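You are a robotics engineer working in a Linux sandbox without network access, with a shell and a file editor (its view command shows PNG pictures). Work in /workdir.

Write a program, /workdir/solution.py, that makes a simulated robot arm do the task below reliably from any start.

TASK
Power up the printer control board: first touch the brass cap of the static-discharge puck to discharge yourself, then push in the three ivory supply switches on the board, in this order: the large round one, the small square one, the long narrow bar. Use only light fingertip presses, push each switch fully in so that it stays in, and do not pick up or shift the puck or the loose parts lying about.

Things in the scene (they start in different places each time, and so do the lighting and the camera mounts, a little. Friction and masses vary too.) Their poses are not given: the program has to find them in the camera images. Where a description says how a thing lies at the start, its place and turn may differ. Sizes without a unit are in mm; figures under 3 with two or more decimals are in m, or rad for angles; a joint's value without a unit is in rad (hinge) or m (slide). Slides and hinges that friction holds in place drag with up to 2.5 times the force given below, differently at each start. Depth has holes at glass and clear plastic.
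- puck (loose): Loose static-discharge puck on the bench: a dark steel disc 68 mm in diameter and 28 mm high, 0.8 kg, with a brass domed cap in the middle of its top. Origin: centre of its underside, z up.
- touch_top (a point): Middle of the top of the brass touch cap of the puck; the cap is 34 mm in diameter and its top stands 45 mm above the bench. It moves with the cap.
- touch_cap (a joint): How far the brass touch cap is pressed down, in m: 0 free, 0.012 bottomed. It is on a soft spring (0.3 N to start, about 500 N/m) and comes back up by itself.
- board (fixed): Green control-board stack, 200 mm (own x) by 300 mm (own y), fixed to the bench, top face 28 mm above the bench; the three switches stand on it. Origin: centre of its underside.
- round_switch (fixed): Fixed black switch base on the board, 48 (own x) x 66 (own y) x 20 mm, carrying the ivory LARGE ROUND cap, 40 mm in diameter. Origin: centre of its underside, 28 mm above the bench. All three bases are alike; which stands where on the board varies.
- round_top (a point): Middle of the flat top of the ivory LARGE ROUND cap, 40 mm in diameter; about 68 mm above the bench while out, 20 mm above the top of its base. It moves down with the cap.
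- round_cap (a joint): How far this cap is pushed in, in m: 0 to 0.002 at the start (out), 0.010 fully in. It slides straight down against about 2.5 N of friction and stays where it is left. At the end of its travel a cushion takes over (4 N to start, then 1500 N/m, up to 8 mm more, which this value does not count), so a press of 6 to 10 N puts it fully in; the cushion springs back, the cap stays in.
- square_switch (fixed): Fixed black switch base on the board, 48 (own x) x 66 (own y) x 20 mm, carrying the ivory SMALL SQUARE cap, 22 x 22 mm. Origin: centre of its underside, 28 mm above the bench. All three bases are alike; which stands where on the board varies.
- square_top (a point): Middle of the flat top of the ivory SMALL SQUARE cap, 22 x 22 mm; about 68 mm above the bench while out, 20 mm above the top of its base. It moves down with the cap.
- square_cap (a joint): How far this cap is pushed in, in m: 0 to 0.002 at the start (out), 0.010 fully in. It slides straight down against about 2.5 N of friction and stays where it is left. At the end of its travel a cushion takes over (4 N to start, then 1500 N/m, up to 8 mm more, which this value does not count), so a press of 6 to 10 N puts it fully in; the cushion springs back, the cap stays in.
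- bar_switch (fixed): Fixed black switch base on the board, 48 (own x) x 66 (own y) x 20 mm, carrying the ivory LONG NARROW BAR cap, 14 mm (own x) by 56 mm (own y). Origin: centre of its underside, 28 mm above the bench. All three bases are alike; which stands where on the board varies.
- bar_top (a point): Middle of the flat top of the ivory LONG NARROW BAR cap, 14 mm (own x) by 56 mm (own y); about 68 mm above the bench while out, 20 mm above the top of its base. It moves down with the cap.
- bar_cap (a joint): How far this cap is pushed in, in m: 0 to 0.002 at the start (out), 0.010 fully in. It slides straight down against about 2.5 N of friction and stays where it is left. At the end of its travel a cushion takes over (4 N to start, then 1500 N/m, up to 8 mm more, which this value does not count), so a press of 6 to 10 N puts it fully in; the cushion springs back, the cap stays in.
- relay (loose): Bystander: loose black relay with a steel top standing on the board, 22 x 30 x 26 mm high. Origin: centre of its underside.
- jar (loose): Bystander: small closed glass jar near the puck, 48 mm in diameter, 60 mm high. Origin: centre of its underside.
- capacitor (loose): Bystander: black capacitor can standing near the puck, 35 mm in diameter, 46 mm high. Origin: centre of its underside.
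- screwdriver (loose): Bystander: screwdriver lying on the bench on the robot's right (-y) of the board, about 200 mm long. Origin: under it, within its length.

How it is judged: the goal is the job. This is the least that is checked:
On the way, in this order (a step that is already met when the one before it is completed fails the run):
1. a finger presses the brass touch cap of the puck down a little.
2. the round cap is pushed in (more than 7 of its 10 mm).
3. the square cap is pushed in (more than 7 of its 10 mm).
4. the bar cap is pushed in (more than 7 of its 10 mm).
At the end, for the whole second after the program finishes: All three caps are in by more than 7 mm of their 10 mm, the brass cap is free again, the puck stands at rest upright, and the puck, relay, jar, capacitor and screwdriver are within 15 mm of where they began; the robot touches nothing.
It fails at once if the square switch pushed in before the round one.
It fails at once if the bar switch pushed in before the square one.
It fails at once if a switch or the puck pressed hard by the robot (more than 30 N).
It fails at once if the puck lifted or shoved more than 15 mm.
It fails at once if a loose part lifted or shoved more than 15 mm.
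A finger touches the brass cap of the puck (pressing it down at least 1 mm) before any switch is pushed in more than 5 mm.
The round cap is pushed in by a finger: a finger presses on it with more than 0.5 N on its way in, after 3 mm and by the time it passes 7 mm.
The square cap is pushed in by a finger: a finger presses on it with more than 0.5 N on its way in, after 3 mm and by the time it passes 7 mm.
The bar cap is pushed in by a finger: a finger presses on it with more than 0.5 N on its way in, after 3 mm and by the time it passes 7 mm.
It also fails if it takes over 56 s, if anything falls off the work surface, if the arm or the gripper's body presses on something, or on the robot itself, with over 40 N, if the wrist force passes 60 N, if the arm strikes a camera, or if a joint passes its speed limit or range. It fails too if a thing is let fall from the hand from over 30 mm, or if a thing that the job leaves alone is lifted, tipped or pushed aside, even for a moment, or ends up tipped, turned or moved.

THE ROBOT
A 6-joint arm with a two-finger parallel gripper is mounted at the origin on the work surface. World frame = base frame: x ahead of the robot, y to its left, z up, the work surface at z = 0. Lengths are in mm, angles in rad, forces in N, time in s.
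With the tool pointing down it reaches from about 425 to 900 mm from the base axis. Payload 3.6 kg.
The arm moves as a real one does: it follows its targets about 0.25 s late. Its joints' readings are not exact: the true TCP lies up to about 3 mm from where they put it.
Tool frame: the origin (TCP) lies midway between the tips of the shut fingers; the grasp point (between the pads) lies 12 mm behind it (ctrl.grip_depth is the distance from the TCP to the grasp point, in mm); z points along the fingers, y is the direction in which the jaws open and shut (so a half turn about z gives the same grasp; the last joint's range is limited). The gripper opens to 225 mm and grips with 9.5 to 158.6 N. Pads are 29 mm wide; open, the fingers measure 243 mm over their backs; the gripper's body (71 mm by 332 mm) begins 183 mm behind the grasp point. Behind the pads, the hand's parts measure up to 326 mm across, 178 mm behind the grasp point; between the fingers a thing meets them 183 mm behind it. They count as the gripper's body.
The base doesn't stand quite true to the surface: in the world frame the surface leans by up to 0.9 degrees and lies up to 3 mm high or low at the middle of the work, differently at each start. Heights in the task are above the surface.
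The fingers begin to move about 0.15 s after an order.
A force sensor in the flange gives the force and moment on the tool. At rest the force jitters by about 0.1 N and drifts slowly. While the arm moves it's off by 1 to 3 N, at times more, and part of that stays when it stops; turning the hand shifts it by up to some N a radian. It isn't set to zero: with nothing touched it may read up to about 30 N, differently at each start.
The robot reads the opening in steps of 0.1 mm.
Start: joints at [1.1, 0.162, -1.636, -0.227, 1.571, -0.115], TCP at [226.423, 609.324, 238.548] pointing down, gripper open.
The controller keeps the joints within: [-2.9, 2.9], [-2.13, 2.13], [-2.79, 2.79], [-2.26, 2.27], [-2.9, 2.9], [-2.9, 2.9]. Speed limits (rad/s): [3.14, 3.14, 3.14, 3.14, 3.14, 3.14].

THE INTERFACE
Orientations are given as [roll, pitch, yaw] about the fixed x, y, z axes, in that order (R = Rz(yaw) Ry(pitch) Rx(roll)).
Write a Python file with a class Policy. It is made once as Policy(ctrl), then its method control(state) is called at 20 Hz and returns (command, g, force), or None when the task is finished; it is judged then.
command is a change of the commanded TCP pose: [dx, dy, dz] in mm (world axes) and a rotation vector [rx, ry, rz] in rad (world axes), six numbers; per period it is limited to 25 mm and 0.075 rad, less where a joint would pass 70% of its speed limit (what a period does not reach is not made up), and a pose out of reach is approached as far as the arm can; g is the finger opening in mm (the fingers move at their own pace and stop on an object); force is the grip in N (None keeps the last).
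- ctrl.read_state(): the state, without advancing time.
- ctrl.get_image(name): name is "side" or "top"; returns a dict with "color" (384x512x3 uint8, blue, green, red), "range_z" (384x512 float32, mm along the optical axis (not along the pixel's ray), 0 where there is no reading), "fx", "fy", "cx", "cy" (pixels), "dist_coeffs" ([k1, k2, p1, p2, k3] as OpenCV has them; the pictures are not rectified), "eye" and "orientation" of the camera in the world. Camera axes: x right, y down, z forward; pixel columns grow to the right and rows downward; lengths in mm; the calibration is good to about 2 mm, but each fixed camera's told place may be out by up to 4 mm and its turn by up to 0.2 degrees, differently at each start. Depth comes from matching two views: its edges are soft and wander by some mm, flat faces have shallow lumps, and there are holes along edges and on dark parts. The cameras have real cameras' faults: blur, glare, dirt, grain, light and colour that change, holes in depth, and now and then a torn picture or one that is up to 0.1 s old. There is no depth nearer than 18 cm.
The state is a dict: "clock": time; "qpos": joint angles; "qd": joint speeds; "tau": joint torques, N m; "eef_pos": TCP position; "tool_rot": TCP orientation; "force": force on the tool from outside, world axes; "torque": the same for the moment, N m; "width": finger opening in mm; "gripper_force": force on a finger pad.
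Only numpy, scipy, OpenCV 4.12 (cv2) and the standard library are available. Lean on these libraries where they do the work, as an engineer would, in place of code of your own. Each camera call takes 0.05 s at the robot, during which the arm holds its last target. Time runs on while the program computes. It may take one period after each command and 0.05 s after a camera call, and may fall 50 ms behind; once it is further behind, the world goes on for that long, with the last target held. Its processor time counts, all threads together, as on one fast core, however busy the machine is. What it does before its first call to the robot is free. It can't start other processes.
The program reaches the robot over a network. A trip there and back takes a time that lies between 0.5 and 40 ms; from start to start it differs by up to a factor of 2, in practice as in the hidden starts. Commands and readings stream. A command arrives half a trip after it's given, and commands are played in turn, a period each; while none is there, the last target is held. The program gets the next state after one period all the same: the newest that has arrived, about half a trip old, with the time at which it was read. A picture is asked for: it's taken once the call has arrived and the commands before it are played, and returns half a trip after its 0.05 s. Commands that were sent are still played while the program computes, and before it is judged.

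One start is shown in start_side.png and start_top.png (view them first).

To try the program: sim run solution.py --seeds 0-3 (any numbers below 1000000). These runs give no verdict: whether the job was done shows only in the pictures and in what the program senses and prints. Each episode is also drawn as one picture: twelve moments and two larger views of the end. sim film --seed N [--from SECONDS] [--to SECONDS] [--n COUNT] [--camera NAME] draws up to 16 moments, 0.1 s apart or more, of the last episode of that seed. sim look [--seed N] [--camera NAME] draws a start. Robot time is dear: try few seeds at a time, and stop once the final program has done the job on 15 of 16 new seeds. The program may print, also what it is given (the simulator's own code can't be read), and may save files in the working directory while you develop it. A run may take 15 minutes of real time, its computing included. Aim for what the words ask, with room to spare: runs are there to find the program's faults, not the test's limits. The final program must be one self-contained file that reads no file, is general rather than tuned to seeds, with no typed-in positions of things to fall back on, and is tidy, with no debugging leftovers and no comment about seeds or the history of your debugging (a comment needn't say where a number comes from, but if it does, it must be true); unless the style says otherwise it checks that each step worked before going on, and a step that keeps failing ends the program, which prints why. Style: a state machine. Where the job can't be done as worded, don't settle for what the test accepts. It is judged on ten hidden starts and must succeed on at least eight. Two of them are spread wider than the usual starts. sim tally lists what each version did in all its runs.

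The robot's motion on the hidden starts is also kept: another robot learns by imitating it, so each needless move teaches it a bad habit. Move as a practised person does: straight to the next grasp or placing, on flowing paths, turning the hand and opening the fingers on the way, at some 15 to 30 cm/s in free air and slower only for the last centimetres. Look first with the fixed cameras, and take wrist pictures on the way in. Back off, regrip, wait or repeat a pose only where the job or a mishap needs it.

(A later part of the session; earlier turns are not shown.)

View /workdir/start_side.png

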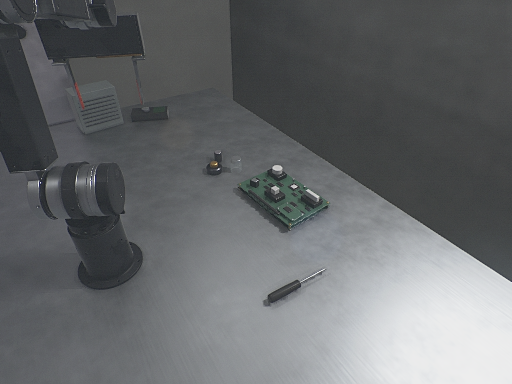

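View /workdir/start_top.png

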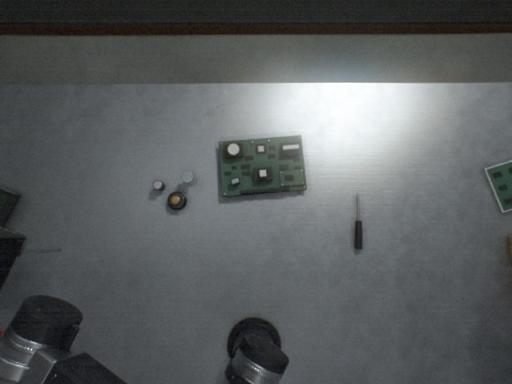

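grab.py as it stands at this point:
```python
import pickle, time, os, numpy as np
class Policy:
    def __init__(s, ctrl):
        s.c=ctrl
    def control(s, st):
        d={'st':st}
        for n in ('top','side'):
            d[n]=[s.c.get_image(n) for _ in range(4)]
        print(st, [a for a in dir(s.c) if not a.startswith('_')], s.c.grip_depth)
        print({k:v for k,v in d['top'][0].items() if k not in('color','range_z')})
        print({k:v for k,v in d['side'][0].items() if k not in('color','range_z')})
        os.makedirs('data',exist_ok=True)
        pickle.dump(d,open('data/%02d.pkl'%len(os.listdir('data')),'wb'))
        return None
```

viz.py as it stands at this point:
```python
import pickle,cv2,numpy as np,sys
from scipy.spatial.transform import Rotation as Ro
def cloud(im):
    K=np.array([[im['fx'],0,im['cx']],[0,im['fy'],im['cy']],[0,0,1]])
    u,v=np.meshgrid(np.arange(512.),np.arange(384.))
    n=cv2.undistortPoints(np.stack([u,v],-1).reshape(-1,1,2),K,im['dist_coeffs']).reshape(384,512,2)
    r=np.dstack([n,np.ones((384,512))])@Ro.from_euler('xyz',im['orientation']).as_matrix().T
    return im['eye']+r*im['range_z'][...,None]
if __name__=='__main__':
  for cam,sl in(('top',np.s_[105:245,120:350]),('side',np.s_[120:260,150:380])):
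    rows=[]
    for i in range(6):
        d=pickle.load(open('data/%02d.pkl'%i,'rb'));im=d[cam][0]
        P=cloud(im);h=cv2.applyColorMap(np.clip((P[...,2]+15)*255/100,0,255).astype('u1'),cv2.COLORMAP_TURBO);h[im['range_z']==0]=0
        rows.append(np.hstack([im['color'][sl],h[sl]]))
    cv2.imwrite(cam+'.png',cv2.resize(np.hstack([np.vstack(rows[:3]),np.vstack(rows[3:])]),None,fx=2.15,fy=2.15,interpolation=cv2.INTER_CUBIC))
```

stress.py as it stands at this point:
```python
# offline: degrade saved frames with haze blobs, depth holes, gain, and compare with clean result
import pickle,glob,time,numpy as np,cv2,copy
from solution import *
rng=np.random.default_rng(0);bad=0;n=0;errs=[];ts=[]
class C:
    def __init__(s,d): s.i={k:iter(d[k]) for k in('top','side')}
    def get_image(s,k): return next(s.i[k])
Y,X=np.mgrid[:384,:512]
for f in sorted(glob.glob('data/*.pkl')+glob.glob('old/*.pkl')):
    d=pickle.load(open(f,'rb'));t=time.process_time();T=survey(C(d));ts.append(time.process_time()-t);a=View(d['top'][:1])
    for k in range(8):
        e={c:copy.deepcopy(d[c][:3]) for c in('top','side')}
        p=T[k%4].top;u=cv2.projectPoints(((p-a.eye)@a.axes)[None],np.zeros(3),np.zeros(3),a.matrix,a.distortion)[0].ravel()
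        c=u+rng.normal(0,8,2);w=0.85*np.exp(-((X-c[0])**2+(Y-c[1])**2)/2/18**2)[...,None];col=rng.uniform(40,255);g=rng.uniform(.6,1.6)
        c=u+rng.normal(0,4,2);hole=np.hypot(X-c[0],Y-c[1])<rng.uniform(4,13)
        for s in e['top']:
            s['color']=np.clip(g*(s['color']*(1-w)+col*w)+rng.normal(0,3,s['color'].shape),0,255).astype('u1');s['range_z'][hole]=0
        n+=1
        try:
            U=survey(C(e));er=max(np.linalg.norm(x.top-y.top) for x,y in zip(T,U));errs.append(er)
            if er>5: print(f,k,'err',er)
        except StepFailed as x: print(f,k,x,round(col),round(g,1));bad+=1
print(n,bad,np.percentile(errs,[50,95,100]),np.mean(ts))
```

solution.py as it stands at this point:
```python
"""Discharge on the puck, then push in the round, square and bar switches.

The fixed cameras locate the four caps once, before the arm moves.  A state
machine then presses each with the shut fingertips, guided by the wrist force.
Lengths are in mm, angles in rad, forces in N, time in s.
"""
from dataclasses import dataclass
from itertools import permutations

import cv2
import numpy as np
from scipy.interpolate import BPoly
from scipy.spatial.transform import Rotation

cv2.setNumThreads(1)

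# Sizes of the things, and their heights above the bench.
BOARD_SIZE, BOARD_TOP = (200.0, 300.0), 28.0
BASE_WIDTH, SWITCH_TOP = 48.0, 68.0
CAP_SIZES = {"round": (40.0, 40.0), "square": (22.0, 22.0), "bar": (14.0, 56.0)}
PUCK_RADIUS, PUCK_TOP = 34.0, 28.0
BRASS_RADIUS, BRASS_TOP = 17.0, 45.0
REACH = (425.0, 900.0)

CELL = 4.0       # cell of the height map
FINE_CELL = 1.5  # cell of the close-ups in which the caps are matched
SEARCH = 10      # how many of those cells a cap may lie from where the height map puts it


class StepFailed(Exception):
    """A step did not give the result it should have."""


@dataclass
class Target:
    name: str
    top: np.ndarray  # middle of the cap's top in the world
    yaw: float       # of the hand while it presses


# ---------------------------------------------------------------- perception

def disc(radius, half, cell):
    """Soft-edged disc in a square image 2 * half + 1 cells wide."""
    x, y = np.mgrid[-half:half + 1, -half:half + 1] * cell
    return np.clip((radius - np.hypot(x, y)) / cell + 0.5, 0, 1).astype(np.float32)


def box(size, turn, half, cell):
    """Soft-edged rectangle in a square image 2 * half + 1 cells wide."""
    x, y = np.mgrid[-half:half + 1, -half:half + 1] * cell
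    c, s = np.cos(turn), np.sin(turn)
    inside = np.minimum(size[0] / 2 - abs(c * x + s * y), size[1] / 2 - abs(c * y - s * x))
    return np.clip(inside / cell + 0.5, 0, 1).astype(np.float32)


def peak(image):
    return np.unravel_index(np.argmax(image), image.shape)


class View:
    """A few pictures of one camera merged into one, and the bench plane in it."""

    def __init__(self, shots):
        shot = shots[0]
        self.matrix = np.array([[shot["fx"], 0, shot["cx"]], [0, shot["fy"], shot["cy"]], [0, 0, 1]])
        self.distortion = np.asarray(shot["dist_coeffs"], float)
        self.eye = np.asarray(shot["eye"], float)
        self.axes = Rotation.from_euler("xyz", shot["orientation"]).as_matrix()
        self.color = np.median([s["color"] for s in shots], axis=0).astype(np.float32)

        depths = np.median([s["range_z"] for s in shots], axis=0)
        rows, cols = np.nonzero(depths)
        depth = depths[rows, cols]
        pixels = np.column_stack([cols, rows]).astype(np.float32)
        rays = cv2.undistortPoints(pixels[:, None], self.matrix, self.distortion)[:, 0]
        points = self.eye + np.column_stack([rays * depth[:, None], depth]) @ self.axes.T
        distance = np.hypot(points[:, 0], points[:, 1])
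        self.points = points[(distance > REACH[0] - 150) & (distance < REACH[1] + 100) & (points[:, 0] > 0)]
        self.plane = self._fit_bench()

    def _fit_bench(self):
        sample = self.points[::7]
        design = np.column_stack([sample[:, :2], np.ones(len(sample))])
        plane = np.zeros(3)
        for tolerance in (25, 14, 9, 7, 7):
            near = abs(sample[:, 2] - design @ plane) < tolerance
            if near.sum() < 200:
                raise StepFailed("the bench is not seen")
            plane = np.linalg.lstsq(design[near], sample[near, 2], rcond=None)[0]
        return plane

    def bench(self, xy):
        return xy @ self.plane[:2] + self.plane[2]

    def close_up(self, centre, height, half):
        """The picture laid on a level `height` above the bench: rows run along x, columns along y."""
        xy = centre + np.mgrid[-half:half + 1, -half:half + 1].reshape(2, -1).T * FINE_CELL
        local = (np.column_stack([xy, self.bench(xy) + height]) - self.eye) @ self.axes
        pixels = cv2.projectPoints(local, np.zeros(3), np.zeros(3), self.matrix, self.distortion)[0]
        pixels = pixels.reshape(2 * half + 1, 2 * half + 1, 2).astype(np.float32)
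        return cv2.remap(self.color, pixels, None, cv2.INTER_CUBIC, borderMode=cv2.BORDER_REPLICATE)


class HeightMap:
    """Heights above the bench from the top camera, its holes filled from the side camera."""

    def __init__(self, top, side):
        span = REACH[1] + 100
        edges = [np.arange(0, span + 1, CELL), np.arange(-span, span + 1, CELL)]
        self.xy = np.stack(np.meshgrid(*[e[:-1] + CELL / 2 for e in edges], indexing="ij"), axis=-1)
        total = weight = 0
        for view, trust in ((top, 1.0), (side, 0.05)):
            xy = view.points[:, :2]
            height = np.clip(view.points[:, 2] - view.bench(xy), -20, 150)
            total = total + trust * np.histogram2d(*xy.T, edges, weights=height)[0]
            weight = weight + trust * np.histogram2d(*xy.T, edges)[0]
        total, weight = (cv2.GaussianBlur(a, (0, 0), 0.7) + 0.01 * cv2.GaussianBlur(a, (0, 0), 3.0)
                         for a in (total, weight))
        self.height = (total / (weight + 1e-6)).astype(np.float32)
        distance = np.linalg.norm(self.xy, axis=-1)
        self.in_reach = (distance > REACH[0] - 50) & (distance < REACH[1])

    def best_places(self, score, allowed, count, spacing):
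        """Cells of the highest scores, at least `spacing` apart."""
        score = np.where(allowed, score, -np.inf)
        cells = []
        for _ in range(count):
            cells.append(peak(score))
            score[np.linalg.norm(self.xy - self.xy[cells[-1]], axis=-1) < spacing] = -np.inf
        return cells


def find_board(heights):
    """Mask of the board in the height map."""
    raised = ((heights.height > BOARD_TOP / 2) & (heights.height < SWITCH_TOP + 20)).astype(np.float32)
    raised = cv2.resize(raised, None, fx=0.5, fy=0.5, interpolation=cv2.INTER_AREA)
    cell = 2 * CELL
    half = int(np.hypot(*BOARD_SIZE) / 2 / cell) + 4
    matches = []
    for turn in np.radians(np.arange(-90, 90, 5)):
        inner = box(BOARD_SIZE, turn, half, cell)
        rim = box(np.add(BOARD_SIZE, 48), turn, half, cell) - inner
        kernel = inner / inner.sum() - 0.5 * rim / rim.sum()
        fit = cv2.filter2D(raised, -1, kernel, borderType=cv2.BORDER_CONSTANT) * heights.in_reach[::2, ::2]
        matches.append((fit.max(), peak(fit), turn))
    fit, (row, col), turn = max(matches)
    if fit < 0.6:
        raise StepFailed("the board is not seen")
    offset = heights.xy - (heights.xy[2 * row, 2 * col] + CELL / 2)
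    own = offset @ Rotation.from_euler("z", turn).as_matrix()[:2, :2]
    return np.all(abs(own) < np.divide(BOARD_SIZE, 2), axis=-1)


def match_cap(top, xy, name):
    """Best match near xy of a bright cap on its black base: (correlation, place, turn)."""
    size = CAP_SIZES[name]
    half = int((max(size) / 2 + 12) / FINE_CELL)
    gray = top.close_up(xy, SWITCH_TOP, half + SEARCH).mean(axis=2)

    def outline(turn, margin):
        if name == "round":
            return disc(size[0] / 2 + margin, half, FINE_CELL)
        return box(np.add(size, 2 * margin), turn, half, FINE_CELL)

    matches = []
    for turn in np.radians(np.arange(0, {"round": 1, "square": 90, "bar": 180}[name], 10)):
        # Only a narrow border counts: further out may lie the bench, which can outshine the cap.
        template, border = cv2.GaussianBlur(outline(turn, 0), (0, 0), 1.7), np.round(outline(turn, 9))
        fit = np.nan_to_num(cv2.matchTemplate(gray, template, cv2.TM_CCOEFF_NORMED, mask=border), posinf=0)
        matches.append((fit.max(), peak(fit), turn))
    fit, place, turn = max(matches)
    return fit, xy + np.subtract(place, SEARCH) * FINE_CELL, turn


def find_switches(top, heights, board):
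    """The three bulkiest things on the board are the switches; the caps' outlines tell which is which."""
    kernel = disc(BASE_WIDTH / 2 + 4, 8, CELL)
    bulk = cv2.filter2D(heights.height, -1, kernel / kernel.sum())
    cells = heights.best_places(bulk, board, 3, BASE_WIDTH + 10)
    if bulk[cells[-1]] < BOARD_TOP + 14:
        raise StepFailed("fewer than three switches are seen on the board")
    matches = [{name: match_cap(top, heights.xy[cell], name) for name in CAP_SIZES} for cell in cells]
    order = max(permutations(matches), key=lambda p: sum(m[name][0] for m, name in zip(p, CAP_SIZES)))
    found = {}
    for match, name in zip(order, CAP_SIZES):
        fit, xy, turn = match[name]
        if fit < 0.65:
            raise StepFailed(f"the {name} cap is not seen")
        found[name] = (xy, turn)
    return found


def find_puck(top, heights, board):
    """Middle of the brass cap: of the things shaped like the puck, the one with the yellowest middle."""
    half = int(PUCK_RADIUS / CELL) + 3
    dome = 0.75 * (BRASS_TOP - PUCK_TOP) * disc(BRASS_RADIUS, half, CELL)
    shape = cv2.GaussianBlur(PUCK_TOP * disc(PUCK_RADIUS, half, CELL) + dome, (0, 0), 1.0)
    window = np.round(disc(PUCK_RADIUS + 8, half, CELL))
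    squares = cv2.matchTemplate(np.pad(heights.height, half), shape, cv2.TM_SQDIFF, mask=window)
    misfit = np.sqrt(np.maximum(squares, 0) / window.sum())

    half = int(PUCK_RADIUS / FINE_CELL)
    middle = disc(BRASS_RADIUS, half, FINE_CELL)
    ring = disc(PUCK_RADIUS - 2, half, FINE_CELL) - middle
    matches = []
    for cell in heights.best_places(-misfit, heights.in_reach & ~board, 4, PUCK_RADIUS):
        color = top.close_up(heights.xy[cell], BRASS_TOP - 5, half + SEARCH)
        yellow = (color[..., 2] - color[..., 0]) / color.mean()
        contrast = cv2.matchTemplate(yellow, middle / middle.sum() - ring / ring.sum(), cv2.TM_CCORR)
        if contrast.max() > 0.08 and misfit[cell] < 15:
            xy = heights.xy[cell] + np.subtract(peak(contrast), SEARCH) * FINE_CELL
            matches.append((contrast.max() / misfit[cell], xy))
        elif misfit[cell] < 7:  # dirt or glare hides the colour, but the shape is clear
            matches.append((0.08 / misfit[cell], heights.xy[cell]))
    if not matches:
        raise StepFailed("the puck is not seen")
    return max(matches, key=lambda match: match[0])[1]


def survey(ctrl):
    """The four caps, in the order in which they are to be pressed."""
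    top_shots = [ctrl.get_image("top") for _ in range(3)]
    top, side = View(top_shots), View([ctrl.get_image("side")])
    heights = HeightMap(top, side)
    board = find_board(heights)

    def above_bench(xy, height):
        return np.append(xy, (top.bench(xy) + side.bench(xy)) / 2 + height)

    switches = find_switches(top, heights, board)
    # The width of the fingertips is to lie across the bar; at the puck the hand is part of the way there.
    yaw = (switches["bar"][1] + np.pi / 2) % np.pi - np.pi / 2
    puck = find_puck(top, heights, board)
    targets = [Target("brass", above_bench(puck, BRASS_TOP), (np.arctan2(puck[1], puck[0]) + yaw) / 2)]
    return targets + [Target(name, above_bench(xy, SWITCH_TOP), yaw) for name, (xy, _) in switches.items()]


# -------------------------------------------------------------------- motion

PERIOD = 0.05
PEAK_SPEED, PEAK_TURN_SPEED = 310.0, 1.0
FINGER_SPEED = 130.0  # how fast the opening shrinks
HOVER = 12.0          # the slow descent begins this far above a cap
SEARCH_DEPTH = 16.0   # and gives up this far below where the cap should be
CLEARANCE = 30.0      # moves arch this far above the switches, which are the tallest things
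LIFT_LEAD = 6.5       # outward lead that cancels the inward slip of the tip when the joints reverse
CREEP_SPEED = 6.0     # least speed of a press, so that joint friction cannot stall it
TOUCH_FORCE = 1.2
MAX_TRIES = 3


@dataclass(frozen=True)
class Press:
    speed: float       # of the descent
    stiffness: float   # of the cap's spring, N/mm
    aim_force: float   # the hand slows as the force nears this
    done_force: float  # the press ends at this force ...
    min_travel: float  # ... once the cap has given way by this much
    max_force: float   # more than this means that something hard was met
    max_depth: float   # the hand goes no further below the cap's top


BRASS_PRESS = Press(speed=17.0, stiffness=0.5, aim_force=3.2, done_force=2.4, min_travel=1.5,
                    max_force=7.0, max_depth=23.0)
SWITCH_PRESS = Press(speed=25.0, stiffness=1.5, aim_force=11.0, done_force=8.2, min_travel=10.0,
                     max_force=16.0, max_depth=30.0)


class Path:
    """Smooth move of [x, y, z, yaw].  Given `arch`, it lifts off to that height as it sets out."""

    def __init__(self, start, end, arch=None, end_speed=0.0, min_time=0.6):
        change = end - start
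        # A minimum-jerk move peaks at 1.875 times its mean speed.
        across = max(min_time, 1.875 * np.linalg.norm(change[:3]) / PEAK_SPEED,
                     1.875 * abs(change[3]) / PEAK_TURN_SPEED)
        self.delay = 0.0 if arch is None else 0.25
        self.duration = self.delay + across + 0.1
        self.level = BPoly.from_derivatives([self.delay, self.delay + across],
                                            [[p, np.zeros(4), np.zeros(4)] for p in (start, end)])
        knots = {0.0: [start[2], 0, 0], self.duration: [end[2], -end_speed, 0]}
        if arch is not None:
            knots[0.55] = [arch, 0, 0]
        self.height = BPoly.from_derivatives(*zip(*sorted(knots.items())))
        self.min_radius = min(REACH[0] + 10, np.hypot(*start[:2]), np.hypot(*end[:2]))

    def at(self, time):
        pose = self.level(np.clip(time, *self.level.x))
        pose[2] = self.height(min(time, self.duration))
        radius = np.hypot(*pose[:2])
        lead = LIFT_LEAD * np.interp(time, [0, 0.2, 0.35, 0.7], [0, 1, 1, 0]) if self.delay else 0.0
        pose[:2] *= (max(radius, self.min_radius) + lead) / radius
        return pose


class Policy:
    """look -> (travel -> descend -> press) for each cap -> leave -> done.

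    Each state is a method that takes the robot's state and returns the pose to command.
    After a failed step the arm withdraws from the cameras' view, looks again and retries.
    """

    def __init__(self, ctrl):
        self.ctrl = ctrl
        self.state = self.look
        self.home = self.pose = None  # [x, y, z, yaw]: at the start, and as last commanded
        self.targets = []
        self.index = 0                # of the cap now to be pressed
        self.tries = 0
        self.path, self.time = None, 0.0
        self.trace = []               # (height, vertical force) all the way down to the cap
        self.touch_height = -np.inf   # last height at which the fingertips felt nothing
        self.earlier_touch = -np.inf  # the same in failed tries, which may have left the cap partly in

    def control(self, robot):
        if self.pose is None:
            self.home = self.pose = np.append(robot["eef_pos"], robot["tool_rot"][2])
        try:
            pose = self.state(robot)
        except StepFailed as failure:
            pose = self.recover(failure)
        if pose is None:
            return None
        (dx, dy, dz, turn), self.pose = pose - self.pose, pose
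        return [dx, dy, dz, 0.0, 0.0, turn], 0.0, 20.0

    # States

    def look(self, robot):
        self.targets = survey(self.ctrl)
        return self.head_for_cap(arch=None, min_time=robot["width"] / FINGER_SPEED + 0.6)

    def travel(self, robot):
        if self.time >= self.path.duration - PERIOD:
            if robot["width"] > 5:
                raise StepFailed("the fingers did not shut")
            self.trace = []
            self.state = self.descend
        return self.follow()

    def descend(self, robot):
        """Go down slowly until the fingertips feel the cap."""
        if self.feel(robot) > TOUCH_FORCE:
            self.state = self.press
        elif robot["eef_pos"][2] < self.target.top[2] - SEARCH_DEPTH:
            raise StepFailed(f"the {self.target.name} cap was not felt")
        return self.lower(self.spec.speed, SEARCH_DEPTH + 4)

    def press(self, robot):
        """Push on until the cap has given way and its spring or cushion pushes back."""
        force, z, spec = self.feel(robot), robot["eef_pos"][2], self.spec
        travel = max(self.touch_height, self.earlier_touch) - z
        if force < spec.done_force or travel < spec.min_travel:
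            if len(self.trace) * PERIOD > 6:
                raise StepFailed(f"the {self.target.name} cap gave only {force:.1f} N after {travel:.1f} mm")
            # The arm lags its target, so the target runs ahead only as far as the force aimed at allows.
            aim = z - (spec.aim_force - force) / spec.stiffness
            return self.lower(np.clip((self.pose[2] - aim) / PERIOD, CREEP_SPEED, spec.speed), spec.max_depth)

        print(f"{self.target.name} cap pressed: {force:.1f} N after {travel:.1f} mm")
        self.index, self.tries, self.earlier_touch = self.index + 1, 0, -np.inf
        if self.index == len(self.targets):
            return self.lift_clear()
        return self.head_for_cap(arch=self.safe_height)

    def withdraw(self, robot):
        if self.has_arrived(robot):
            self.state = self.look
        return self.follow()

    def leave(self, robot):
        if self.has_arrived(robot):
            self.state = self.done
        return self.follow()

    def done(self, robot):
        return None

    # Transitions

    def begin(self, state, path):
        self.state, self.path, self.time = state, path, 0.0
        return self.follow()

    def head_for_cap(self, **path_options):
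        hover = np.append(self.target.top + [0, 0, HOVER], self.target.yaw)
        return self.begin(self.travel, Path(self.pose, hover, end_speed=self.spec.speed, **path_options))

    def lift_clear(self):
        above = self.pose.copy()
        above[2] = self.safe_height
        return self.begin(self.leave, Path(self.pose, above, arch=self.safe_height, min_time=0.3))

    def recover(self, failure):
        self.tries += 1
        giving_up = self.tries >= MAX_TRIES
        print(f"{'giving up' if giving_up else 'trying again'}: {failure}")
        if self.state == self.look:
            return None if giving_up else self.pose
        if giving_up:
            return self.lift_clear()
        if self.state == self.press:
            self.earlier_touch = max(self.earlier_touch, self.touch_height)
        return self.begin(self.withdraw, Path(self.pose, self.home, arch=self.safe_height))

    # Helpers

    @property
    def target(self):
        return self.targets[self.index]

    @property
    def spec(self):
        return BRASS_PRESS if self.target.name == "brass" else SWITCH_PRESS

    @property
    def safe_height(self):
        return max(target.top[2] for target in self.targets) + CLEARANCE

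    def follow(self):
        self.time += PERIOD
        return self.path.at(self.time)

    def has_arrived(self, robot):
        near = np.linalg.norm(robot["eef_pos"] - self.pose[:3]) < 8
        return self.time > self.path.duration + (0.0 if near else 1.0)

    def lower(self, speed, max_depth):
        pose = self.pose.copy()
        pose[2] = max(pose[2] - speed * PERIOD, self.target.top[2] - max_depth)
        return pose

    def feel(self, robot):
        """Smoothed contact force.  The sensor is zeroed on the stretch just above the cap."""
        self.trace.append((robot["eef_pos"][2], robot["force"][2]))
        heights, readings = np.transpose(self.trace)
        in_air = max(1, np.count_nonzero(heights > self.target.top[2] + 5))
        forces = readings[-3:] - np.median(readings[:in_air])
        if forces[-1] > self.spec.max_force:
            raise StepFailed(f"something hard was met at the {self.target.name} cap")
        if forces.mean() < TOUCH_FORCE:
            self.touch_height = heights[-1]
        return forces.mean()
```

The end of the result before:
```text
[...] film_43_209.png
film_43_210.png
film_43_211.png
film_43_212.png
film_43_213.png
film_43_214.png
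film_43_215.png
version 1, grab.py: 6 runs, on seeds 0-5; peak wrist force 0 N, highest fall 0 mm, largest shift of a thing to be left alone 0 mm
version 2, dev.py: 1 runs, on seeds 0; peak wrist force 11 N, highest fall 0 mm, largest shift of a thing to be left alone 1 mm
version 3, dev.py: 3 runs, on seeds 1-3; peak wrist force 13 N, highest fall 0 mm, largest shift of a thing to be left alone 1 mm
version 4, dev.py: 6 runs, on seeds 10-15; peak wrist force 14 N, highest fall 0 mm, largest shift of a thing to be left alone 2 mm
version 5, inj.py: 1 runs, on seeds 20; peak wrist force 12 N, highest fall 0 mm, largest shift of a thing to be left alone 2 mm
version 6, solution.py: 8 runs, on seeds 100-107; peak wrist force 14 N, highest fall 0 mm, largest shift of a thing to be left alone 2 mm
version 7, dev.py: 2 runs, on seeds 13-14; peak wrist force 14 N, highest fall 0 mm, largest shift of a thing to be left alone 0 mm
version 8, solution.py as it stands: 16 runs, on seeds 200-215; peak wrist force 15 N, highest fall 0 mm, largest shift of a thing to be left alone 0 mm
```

```bash
cd /workdir; mv data/r*.pkl old/; sim run grab.py --seeds 201 >/dev/null; ls data; python3 - <<'E'
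import pickle,glob,cv2,numpy as np
from viz import cloud
d=pickle.load(open(sorted(glob.glob('data/*.pkl'))[-1],'rb'));rows=[]
for c in('top','side'):
    im=d[c][0];P=cloud(im);h=cv2.applyColorMap(np.clip((P[...,2]+15)*255/100,0,255).astype('u1'),cv2.COLORMAP_TURBO);h[im['range_z']==0]=0
    rows.append(np.hstack([im['color'][70:290,60:380],h[70:290,60:380]]))
cv2.imwrite('z.png',cv2.resize(np.vstack(rows),None,fx=2.6,fy=2.6,interpolation=cv2.INTER_CUBIC))
E
```

View /workdir/z.png

```text
00.pkl
01.pkl
02.pkl
03.pkl
04.pkl
05.pkl
06.pkl
07.pkl
```

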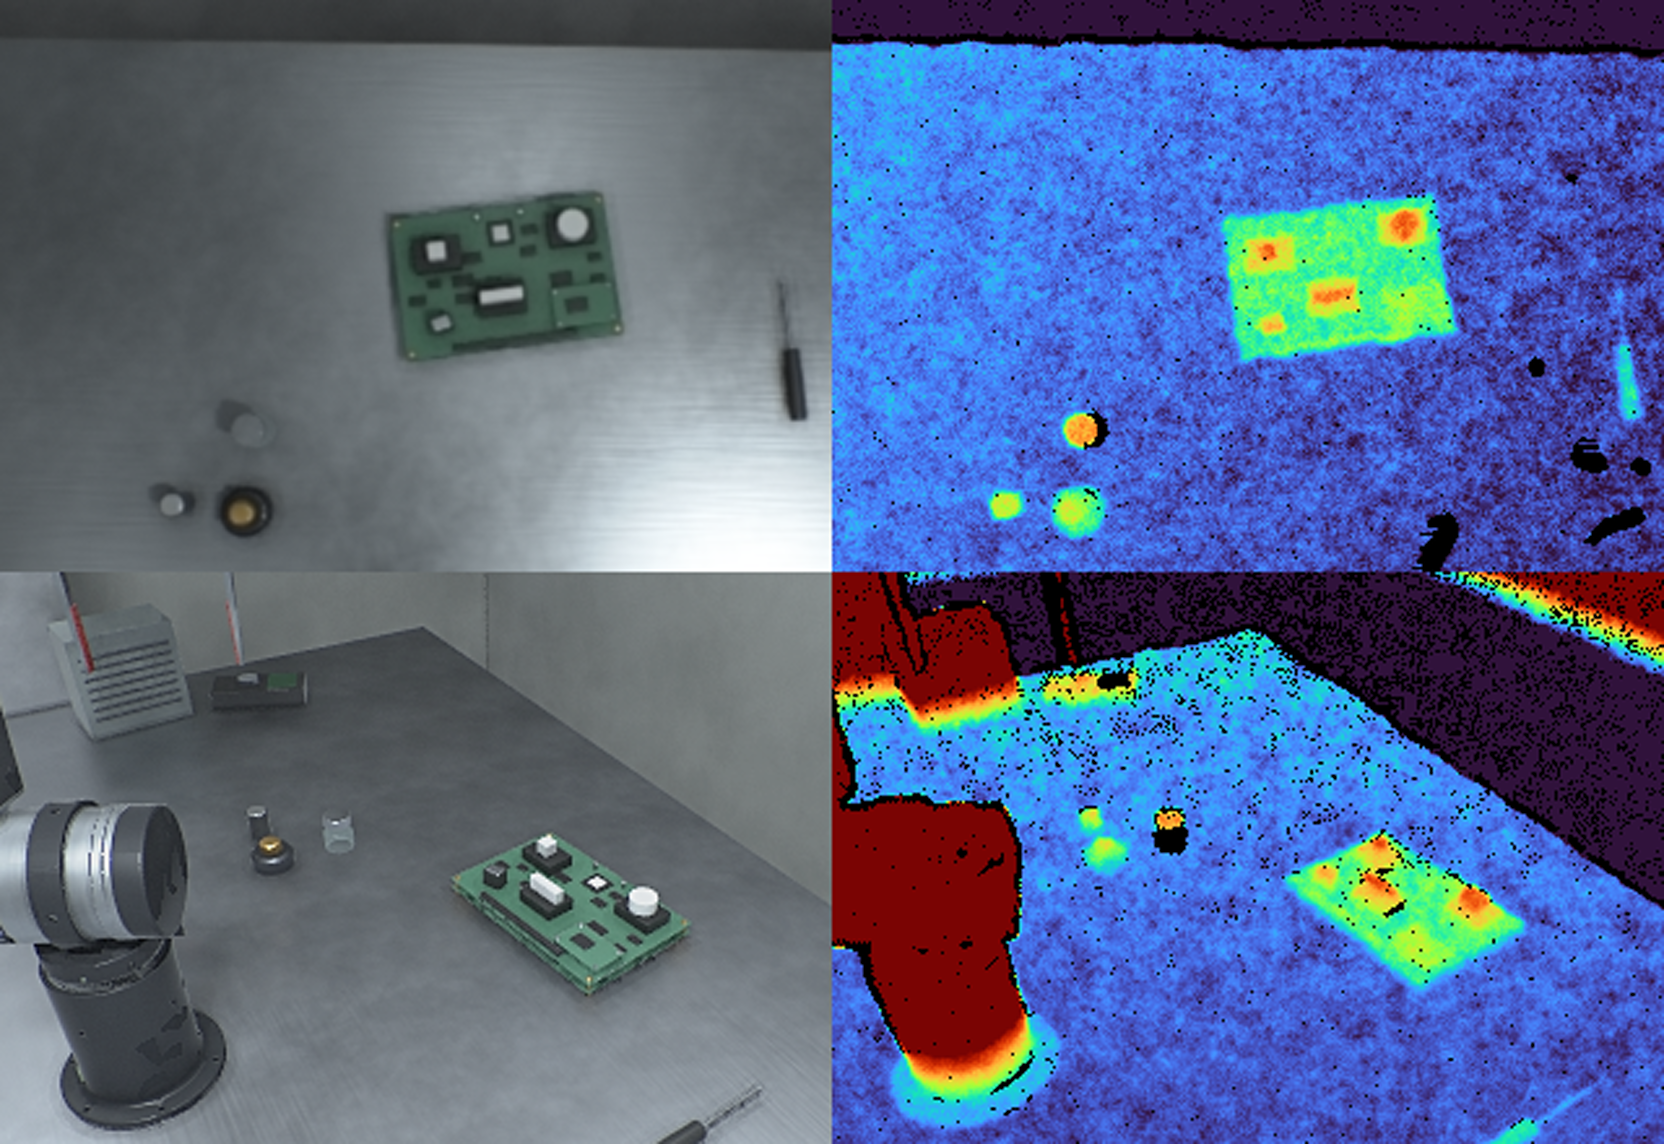

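```bash
cd /workdir; cat > kin.py <<'E'
import pickle,glob,numpy as np
import solution as S
from scipy.optimize import least_squares
np.set_printoptions(precision=3,suppress=True,linewidth=160)
d=pickle.load(open('data/07.pkl','rb'));S.REACH=(300,900)
top,side=S.View(d['top'][:3]),S.View(d['side'][:1]);H=S.HeightMap(top,side);p=S.find_puck(top,H,S.find_board(H));print(p,np.hypot(*p))
L=[l[0] for f in glob.glob('old/r*.pkl') for l in pickle.load(open(f,'rb'))['log']]
Q=np.array([l['qpos'] for l in L]);E=np.array([l['eef_pos'] for l in L])
r=E[:,0]*np.cos(Q[:,0])+E[:,1]*np.sin(Q[:,0]);lat=-E[:,0]*np.sin(Q[:,0])+E[:,1]*np.cos(Q[:,0]);print('lat',lat.mean(),lat.std())
def basis(Q):
    a=Q[:,1];b=a-Q[:,2];c=b+Q[:,3];return np.column_stack([np.ones(len(Q)),np.exp(-1j*a),np.exp(-1j*b),np.exp(-1j*c)])
w=r+1j*E[:,2];c=np.linalg.lstsq(basis(Q),w,rcond=None)[0];print(c,np.abs(basis(Q)@c-w).max())
for z in(40,60,100,150,240):
  for R in(450,425,400,375,350,325,300,275):
    f=lambda q:(lambda v:[v.real,v.imag])((basis(np.array([[0,q[0],q[1],np.pi/2-q[0]+q[1]]]))@c)[0]-(R+1j*z))
    s=least_squares(f,[0,-2]);q=s.x;print(z,R,np.array([q[0],q[1],np.pi/2-q[0]+q[1]]),round(s.cost,2))
print(sorted(np.round(np.hypot(*l[3][1][:2])) for f in glob.glob('old/r*.pkl') for l in pickle.load(open(f,'rb'))['log'][5:6]))
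E
python3 kin.py
```

```text
Traceback (most recent call last):
  File "/workdir/kin.py", line 6, in <module>
    top,side=S.View(d['top'][:3]),S.View(d['side'][:1]);H=S.HeightMap(top,side);p=S.find_puck(top,H,S.find_board(H));print(p,np.hypot(*p))
                                                                                  ~~~~~~~~~~~^^^^^^^^^^^^^^^^^^^^^^^
  File "/workdir/solution.py", line 217, in find_puck
    raise StepFailed("the puck is not seen")
solution.StepFailed: the puck is not seen
```

```bash
cd /workdir; python3 - <<'E'
import pickle,numpy as np,cv2
from viz import cloud
import solution as S
d=pickle.load(open('data/07.pkl','rb'));P=cloud(d['top'][0]);p=P[70+196,60+93];print(p,np.hypot(*p[:2]))
S.REACH=(300,900)
top,side=S.View(d['top'][:3]),S.View(d['side'][:1]);H=S.HeightMap(top,side)
cv2.imwrite('z.png',cv2.resize(cv2.applyColorMap(np.clip((H.height+15)*2.55,0,255).astype('u1'),cv2.COLORMAP_TURBO)[::-1,::-1],None,fx=3,fy=3))
E
```

View /workdir/z.png

```text
[273.82760411 328.42246089  42.47469874] 427.6012974610638
```

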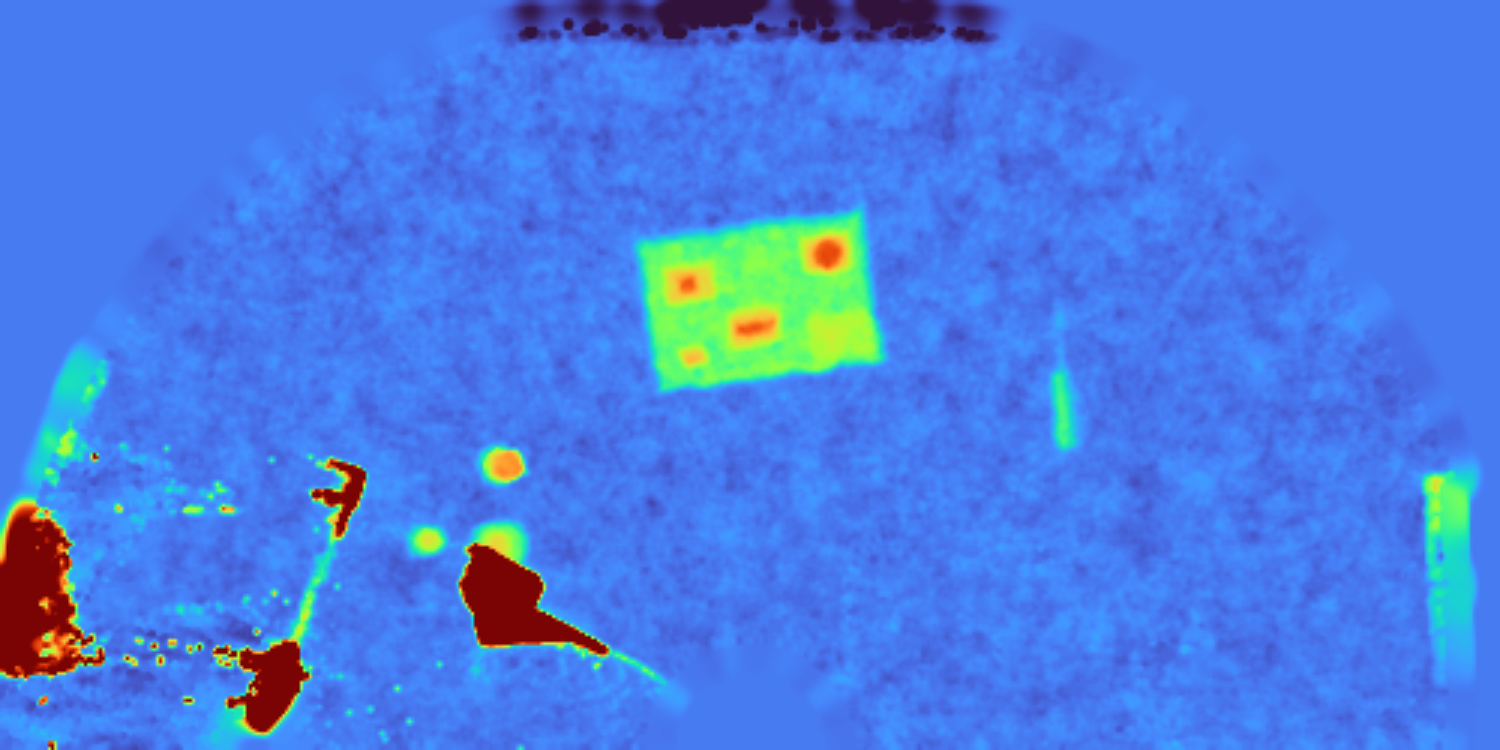

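```bash
cd /workdir; python3 - <<'E'
s=open('solution.py').read()
def rep(a,b):
    global s
    assert s.count(a)==1,a
    s=s.replace(a,b)
rep('''        self.points = points[(distance > REACH[0] - 150) & (distance < REACH[1] + 100) & (points[:, 0] > 0)]
''','''        work_area = (distance > REACH[0] - 150) & (distance < REACH[1] + 100) & (points[:, 0] > 0)
        low = points[:, 2] < SWITCH_TOP + 40  # leaves out the arm, which may hang over the things
        self.points = points[work_area & low]
''')
rep("np.clip(view.points[:, 2] - view.bench(xy), -20, 150)","np.maximum(view.points[:, 2] - view.bench(xy), -20)")
open('solution.py','w').write(s)
E
python3 kin.py | awk 'NR<4 || /^(40|100|240) (450|425|400|375)/ || /^\[/'; OMP_NUM_THREADS=1 python3 stress.py | tail -20; sim run solution.py --seeds 201
```

```text
[269.5 332.5] 428.00292055078313
lat 74.7935186317993 0.016356468848724114
[ -0.  +279.9j   -0.  +429.4j    0.  +344.54j 387.78+240.9j ] 8.11033743415178e-06
40 450 [ 0.024 -2.503 -0.956] 0.0
40 425 [-0.035 -2.561 -0.955] 0.0
40 400 [-0.099 -2.616 -0.946] 0.0
40 375 [-0.171 -2.667 -0.925] 0.0
100 450 [-0.136 -2.39  -0.683] 0.0
100 425 [-0.204 -2.44  -0.665] 0.0
100 400 [-0.278 -2.486 -0.637] 0.0
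100 375 [-0.358 -2.528 -0.599] 0.0
240 450 [-0.307 -2.057 -0.179] 0.0
240 425 [-0.373 -2.095 -0.151] 0.0
240 400 [-0.44  -2.129 -0.118] 0.0
240 375 [-0.509 -2.159 -0.078] 0.0
[np.float64(431.0), np.float64(505.0), np.float64(556.0), np.float64(558.0), np.float64(580.0), np.float64(626.0), np.float64(649.0), np.float64(650.0), np.float64(716.0)]
data/00.pkl 0 err 5.000238605592967
data/00.pkl 3 err 7.158924222078631
data/01.pkl 1 the round cap is not seen 227 1.1
data/01.pkl 7 the bar cap is not seen 248 1.3
data/02.pkl 1 err 5.40866515956158
data/03.pkl 3 err 9.01405902802311
data/05.pkl 3 the bar cap is not seen 235 1.6
old/r341233.pkl 2 the bar cap is not seen 228 1.6
old/r343379.pkl 6 the square cap is not seen 217 1.5
old/r346113.pkl 3 the bar cap is not seen 229 1.3
old/r347826.pkl 7 err 6.708791103606894
old/r349019.pkl 0 err 9.849621036595021
old/r349019.pkl 3 the bar cap is not seen 252 1.0
old/r349019.pkl 7 the bar cap is not seen 237 1.3
old/r389563.pkl 3 the bar cap is not seen 229 1.5
136 9 [2.00000635 4.74356484 9.84962104] 0.33663510411764763
seed 201: ran (17.84 s, 0.28 s of it while the program computed)
  peaks (forces smoothed over 0.04 s; joint_speed as a share of its limit): {'wrist_N': 13.97, 'joint_speed': 0.23}
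  printed:
    brass cap pressed: 2.7 N after 3.4 mm
    round cap pressed: 8.6 N after 12.4 mm
    square cap pressed: 8.2 N after 13.5 mm
    bar cap pressed: 8.5 N after 13.5 mm
seed 201 drawn, picture: /workdir/pics/film_45_201.png
1 run
```

```bash
cd /workdir; (sim run solution.py --seeds 300-307; sim run solution.py --seeds 308-315) > final.log; grep -v -E "drawn|printed" final.log | sed 's/peaks (.*limit)://; s/ cap pressed//' | tr -d '\n' | sed 's/seed/\nseed/g; s/  */ /g'; echo; sim tally | tail -1
python3 - <<'E'
import cv2,glob,numpy as np
t=[]
for s in range(300,316):
    im=cv2.imread(glob.glob(f'/workdir/pics/film_*_{s}.png')[0]);t.append(cv2.resize(im[815:1015,790:1090],None,fx=1.6,fy=1.6,interpolation=cv2.INTER_CUBIC))
cv2.imwrite('/workdir/z.png',np.vstack([np.hstack(t[i:i+4]) for i in range(0,16,4)]))
E
```

View /workdir/z.png

```text

seed 300: ran (18.62 s, 0.31 s of it while the program computed) {'wrist_N': 13.53, 'joint_speed': 0.19} brass: 2.5 N after 1.7 mm round: 8.7 N after 14.8 mm square: 8.5 N after 12.1 mm bar: 8.7 N after 14.0 mm
seed 301: ran (18.38 s, 0.33 s of it while the program computed) {'wrist_N': 13.74, 'joint_speed': 0.24} brass: 2.6 N after 2.5 mm round: 8.4 N after 13.3 mm square: 8.3 N after 12.7 mm bar: 8.5 N after 12.3 mm
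seed 302: ran (15.42 s, 0.32 s of it while the program computed) {'wrist_N': 12.85, 'joint_speed': 0.18} brass: 2.4 N after 4.1 mm round: 8.7 N after 13.7 mm square: 8.7 N after 12.5 mm bar: 8.8 N after 14.0 mm
seed 303: ran (18.47 s, 0.31 s of it while the program computed) {'wrist_N': 13.79, 'joint_speed': 0.21} brass: 2.6 N after 4.8 mm round: 9.0 N after 11.8 mm square: 8.3 N after 12.2 mm bar: 8.7 N after 12.6 mm
seed 304: ran (16.29 s, 0.28 s of it while the program computed) {'wrist_N': 13.31, 'joint_speed': 0.16} brass: 2.5 N after 3.3 mm round: 8.3 N after 12.7 mm square: 8.4 N after 13.7 mm bar: 8.9 N after 13.5 mm
seed 305: ran (16.0 s, 0.29 s of it while the program computed) {'wrist_N': 13.55, 'joint_speed': 0.19} brass: 2.6 N after 3.3 mm round: 8.3 N after 12.2 mm square: 9.0 N after 13.1 mm bar: 8.5 N after 14.5 mm
seed 306: ran (16.94 s, 0.28 s of it while the program computed) {'wrist_N': 14.61, 'joint_speed': 0.16} brass: 2.8 N after 3.4 mm round: 8.8 N after 13.4 mm square: 8.7 N after 13.4 mm bar: 8.6 N after 14.4 mm
seed 307: ran (17.01 s, 0.3 s of it while the program computed) {'wrist_N': 13.03, 'joint_speed': 0.2} brass: 2.6 N after 5.7 mm round: 8.4 N after 13.2 mm square: 8.5 N after 12.8 mm bar: 8.5 N after 11.9 mm8 run
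seed 308: ran (17.79 s, 0.28 s of it while the program computed) {'wrist_N': 12.76, 'joint_speed': 0.21} brass: 2.7 N after 3.3 mm round: 8.2 N after 12.9 mm square: 8.9 N after 13.1 mm bar: 8.5 N after 13.1 mm
seed 309: ran (17.96 s, 0.3 s of it while the program computed) {'wrist_N': 14.22, 'joint_speed': 0.2} brass: 2.5 N after 2.5 mm round: 8.7 N after 12.6 mm square: 8.6 N after 13.7 mm bar: 8.3 N after 12.7 mm
seed 310: ran (15.46 s, 0.3 s of it while the program computed) {'wrist_N': 14.37, 'joint_speed': 0.21} brass: 2.5 N after 2.5 mm round: 9.0 N after 13.9 mm square: 9.2 N after 12.4 mm bar: 8.7 N after 12.9 mm
seed 311: ran (16.89 s, 0.28 s of it while the program computed) {'wrist_N': 13.74, 'joint_speed': 0.2} brass: 2.5 N after 2.5 mm round: 9.1 N after 12.9 mm square: 8.2 N after 13.5 mm bar: 8.3 N after 11.4 mm
seed 312: ran (16.39 s, 0.28 s of it while the program computed) {'wrist_N': 13.1, 'joint_speed': 0.23} brass: 2.8 N after 3.4 mm round: 8.5 N after 13.5 mm square: 8.5 N after 11.8 mm bar: 8.4 N after 13.9 mm
seed 313: ran (17.09 s, 0.28 s of it while the program computed) {'wrist_N': 12.98, 'joint_speed': 0.19} brass: 2.5 N after 4.1 mm round: 8.5 N after 12.4 mm square: 8.4 N after 13.8 mm bar: 8.9 N after 12.2 mm
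seed 314: ran (16.81 s, 0.3 s of it while the program computed) {'wrist_N': 13.34, 'joint_speed': 0.22} brass: 2.6 N after 5.3 mm round: 8.7 N after 13.1 mm square: 8.7 N after 14.1 mm bar: 8.2 N after 13.1 mm
seed 315: ran (18.09 s, 0.28 s of it while the program computed) {'wrist_N': 14.07, 'joint_speed': 0.17} brass: 2.6 N after 2.5 mm round: 8.5 N after 11.9 mm square: 8.8 N after 12.6 mm bar: 8.2 N after 12.1 mm8 run
version 9, solution.py as it stands: 17 runs, on seeds 201,300-315; peak wrist force 15 N, highest fall 0 mm, largest shift of a thing to be left alone 0 mm
```

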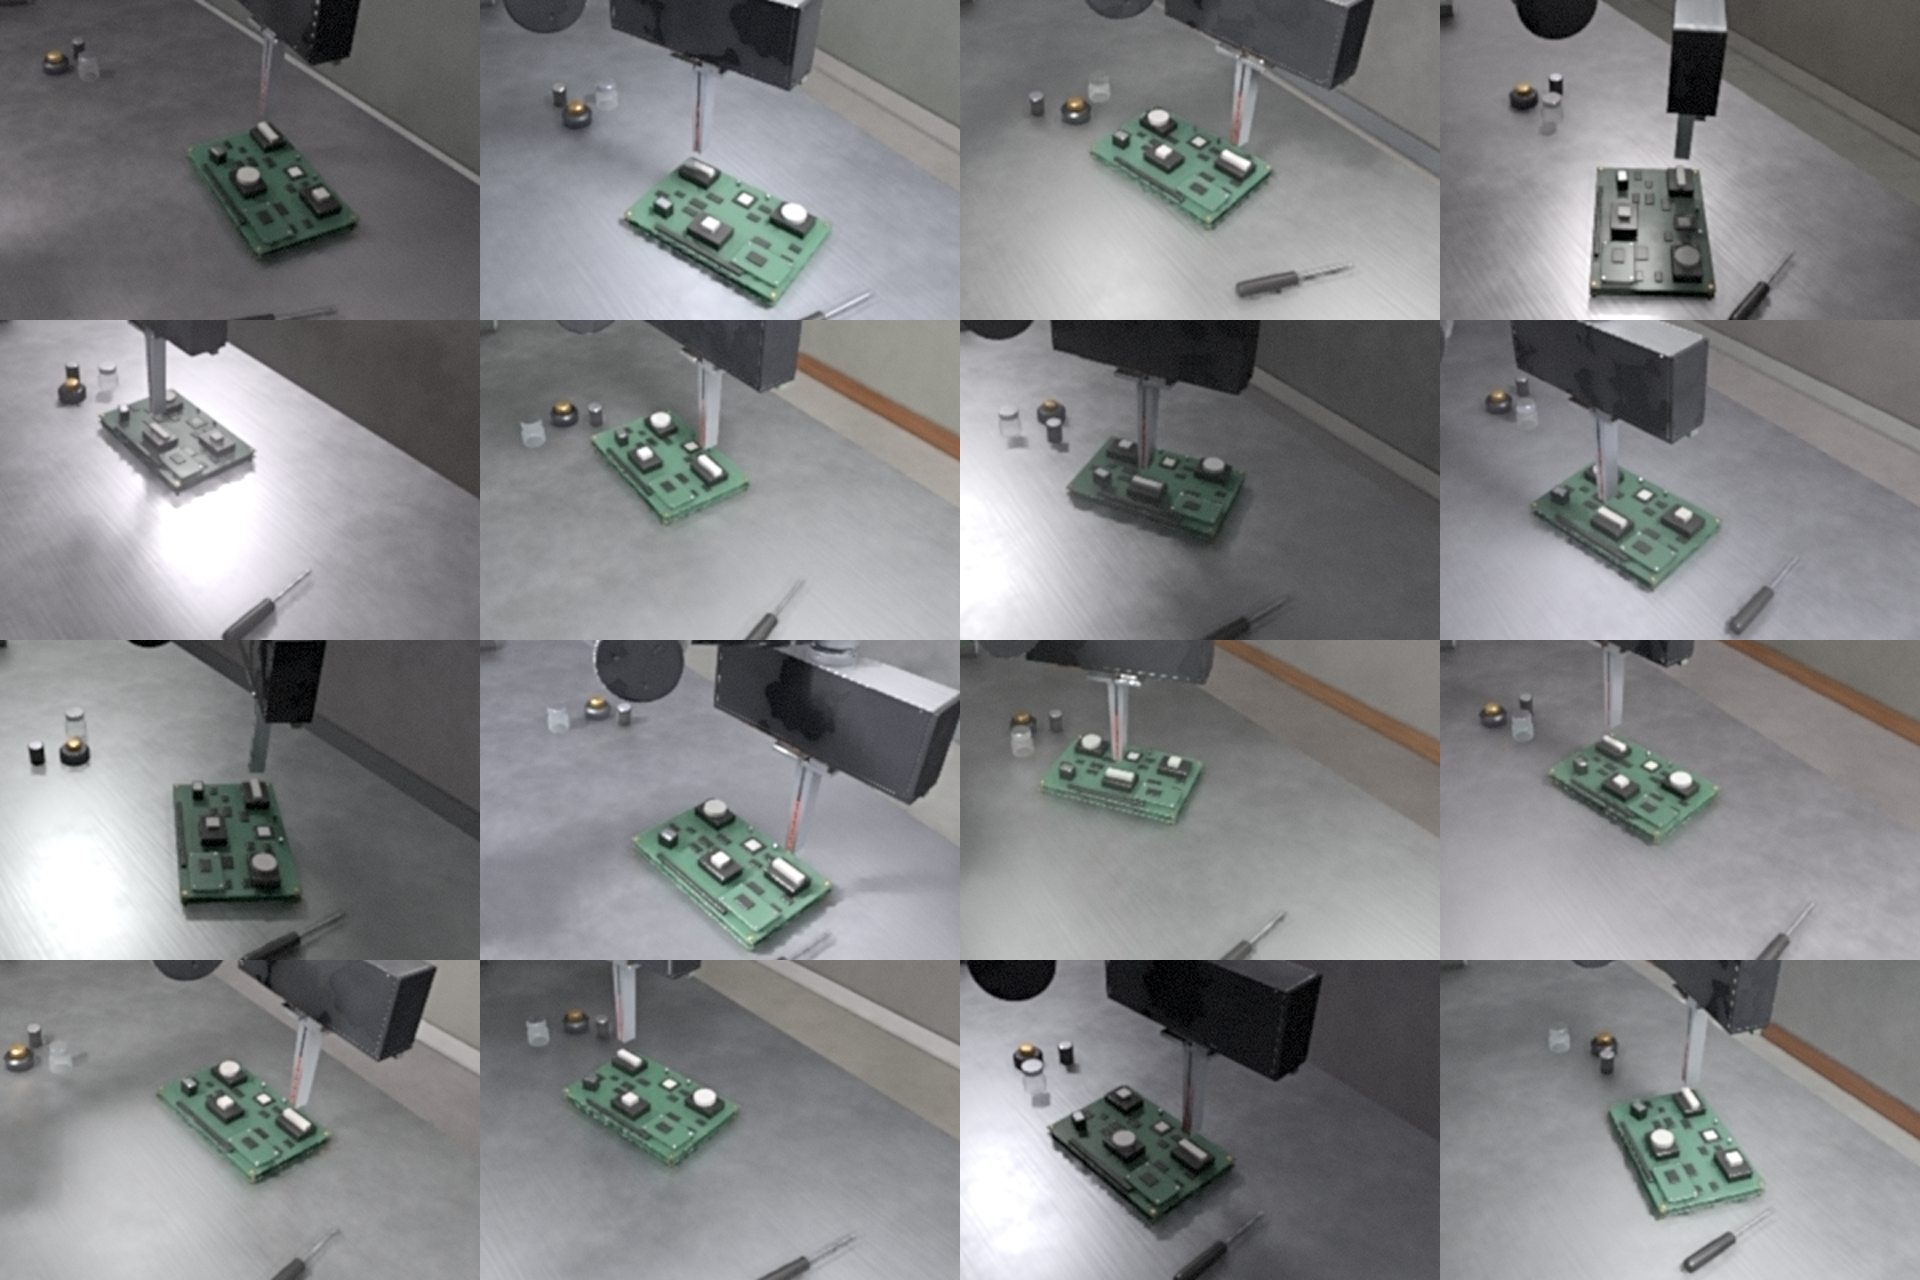

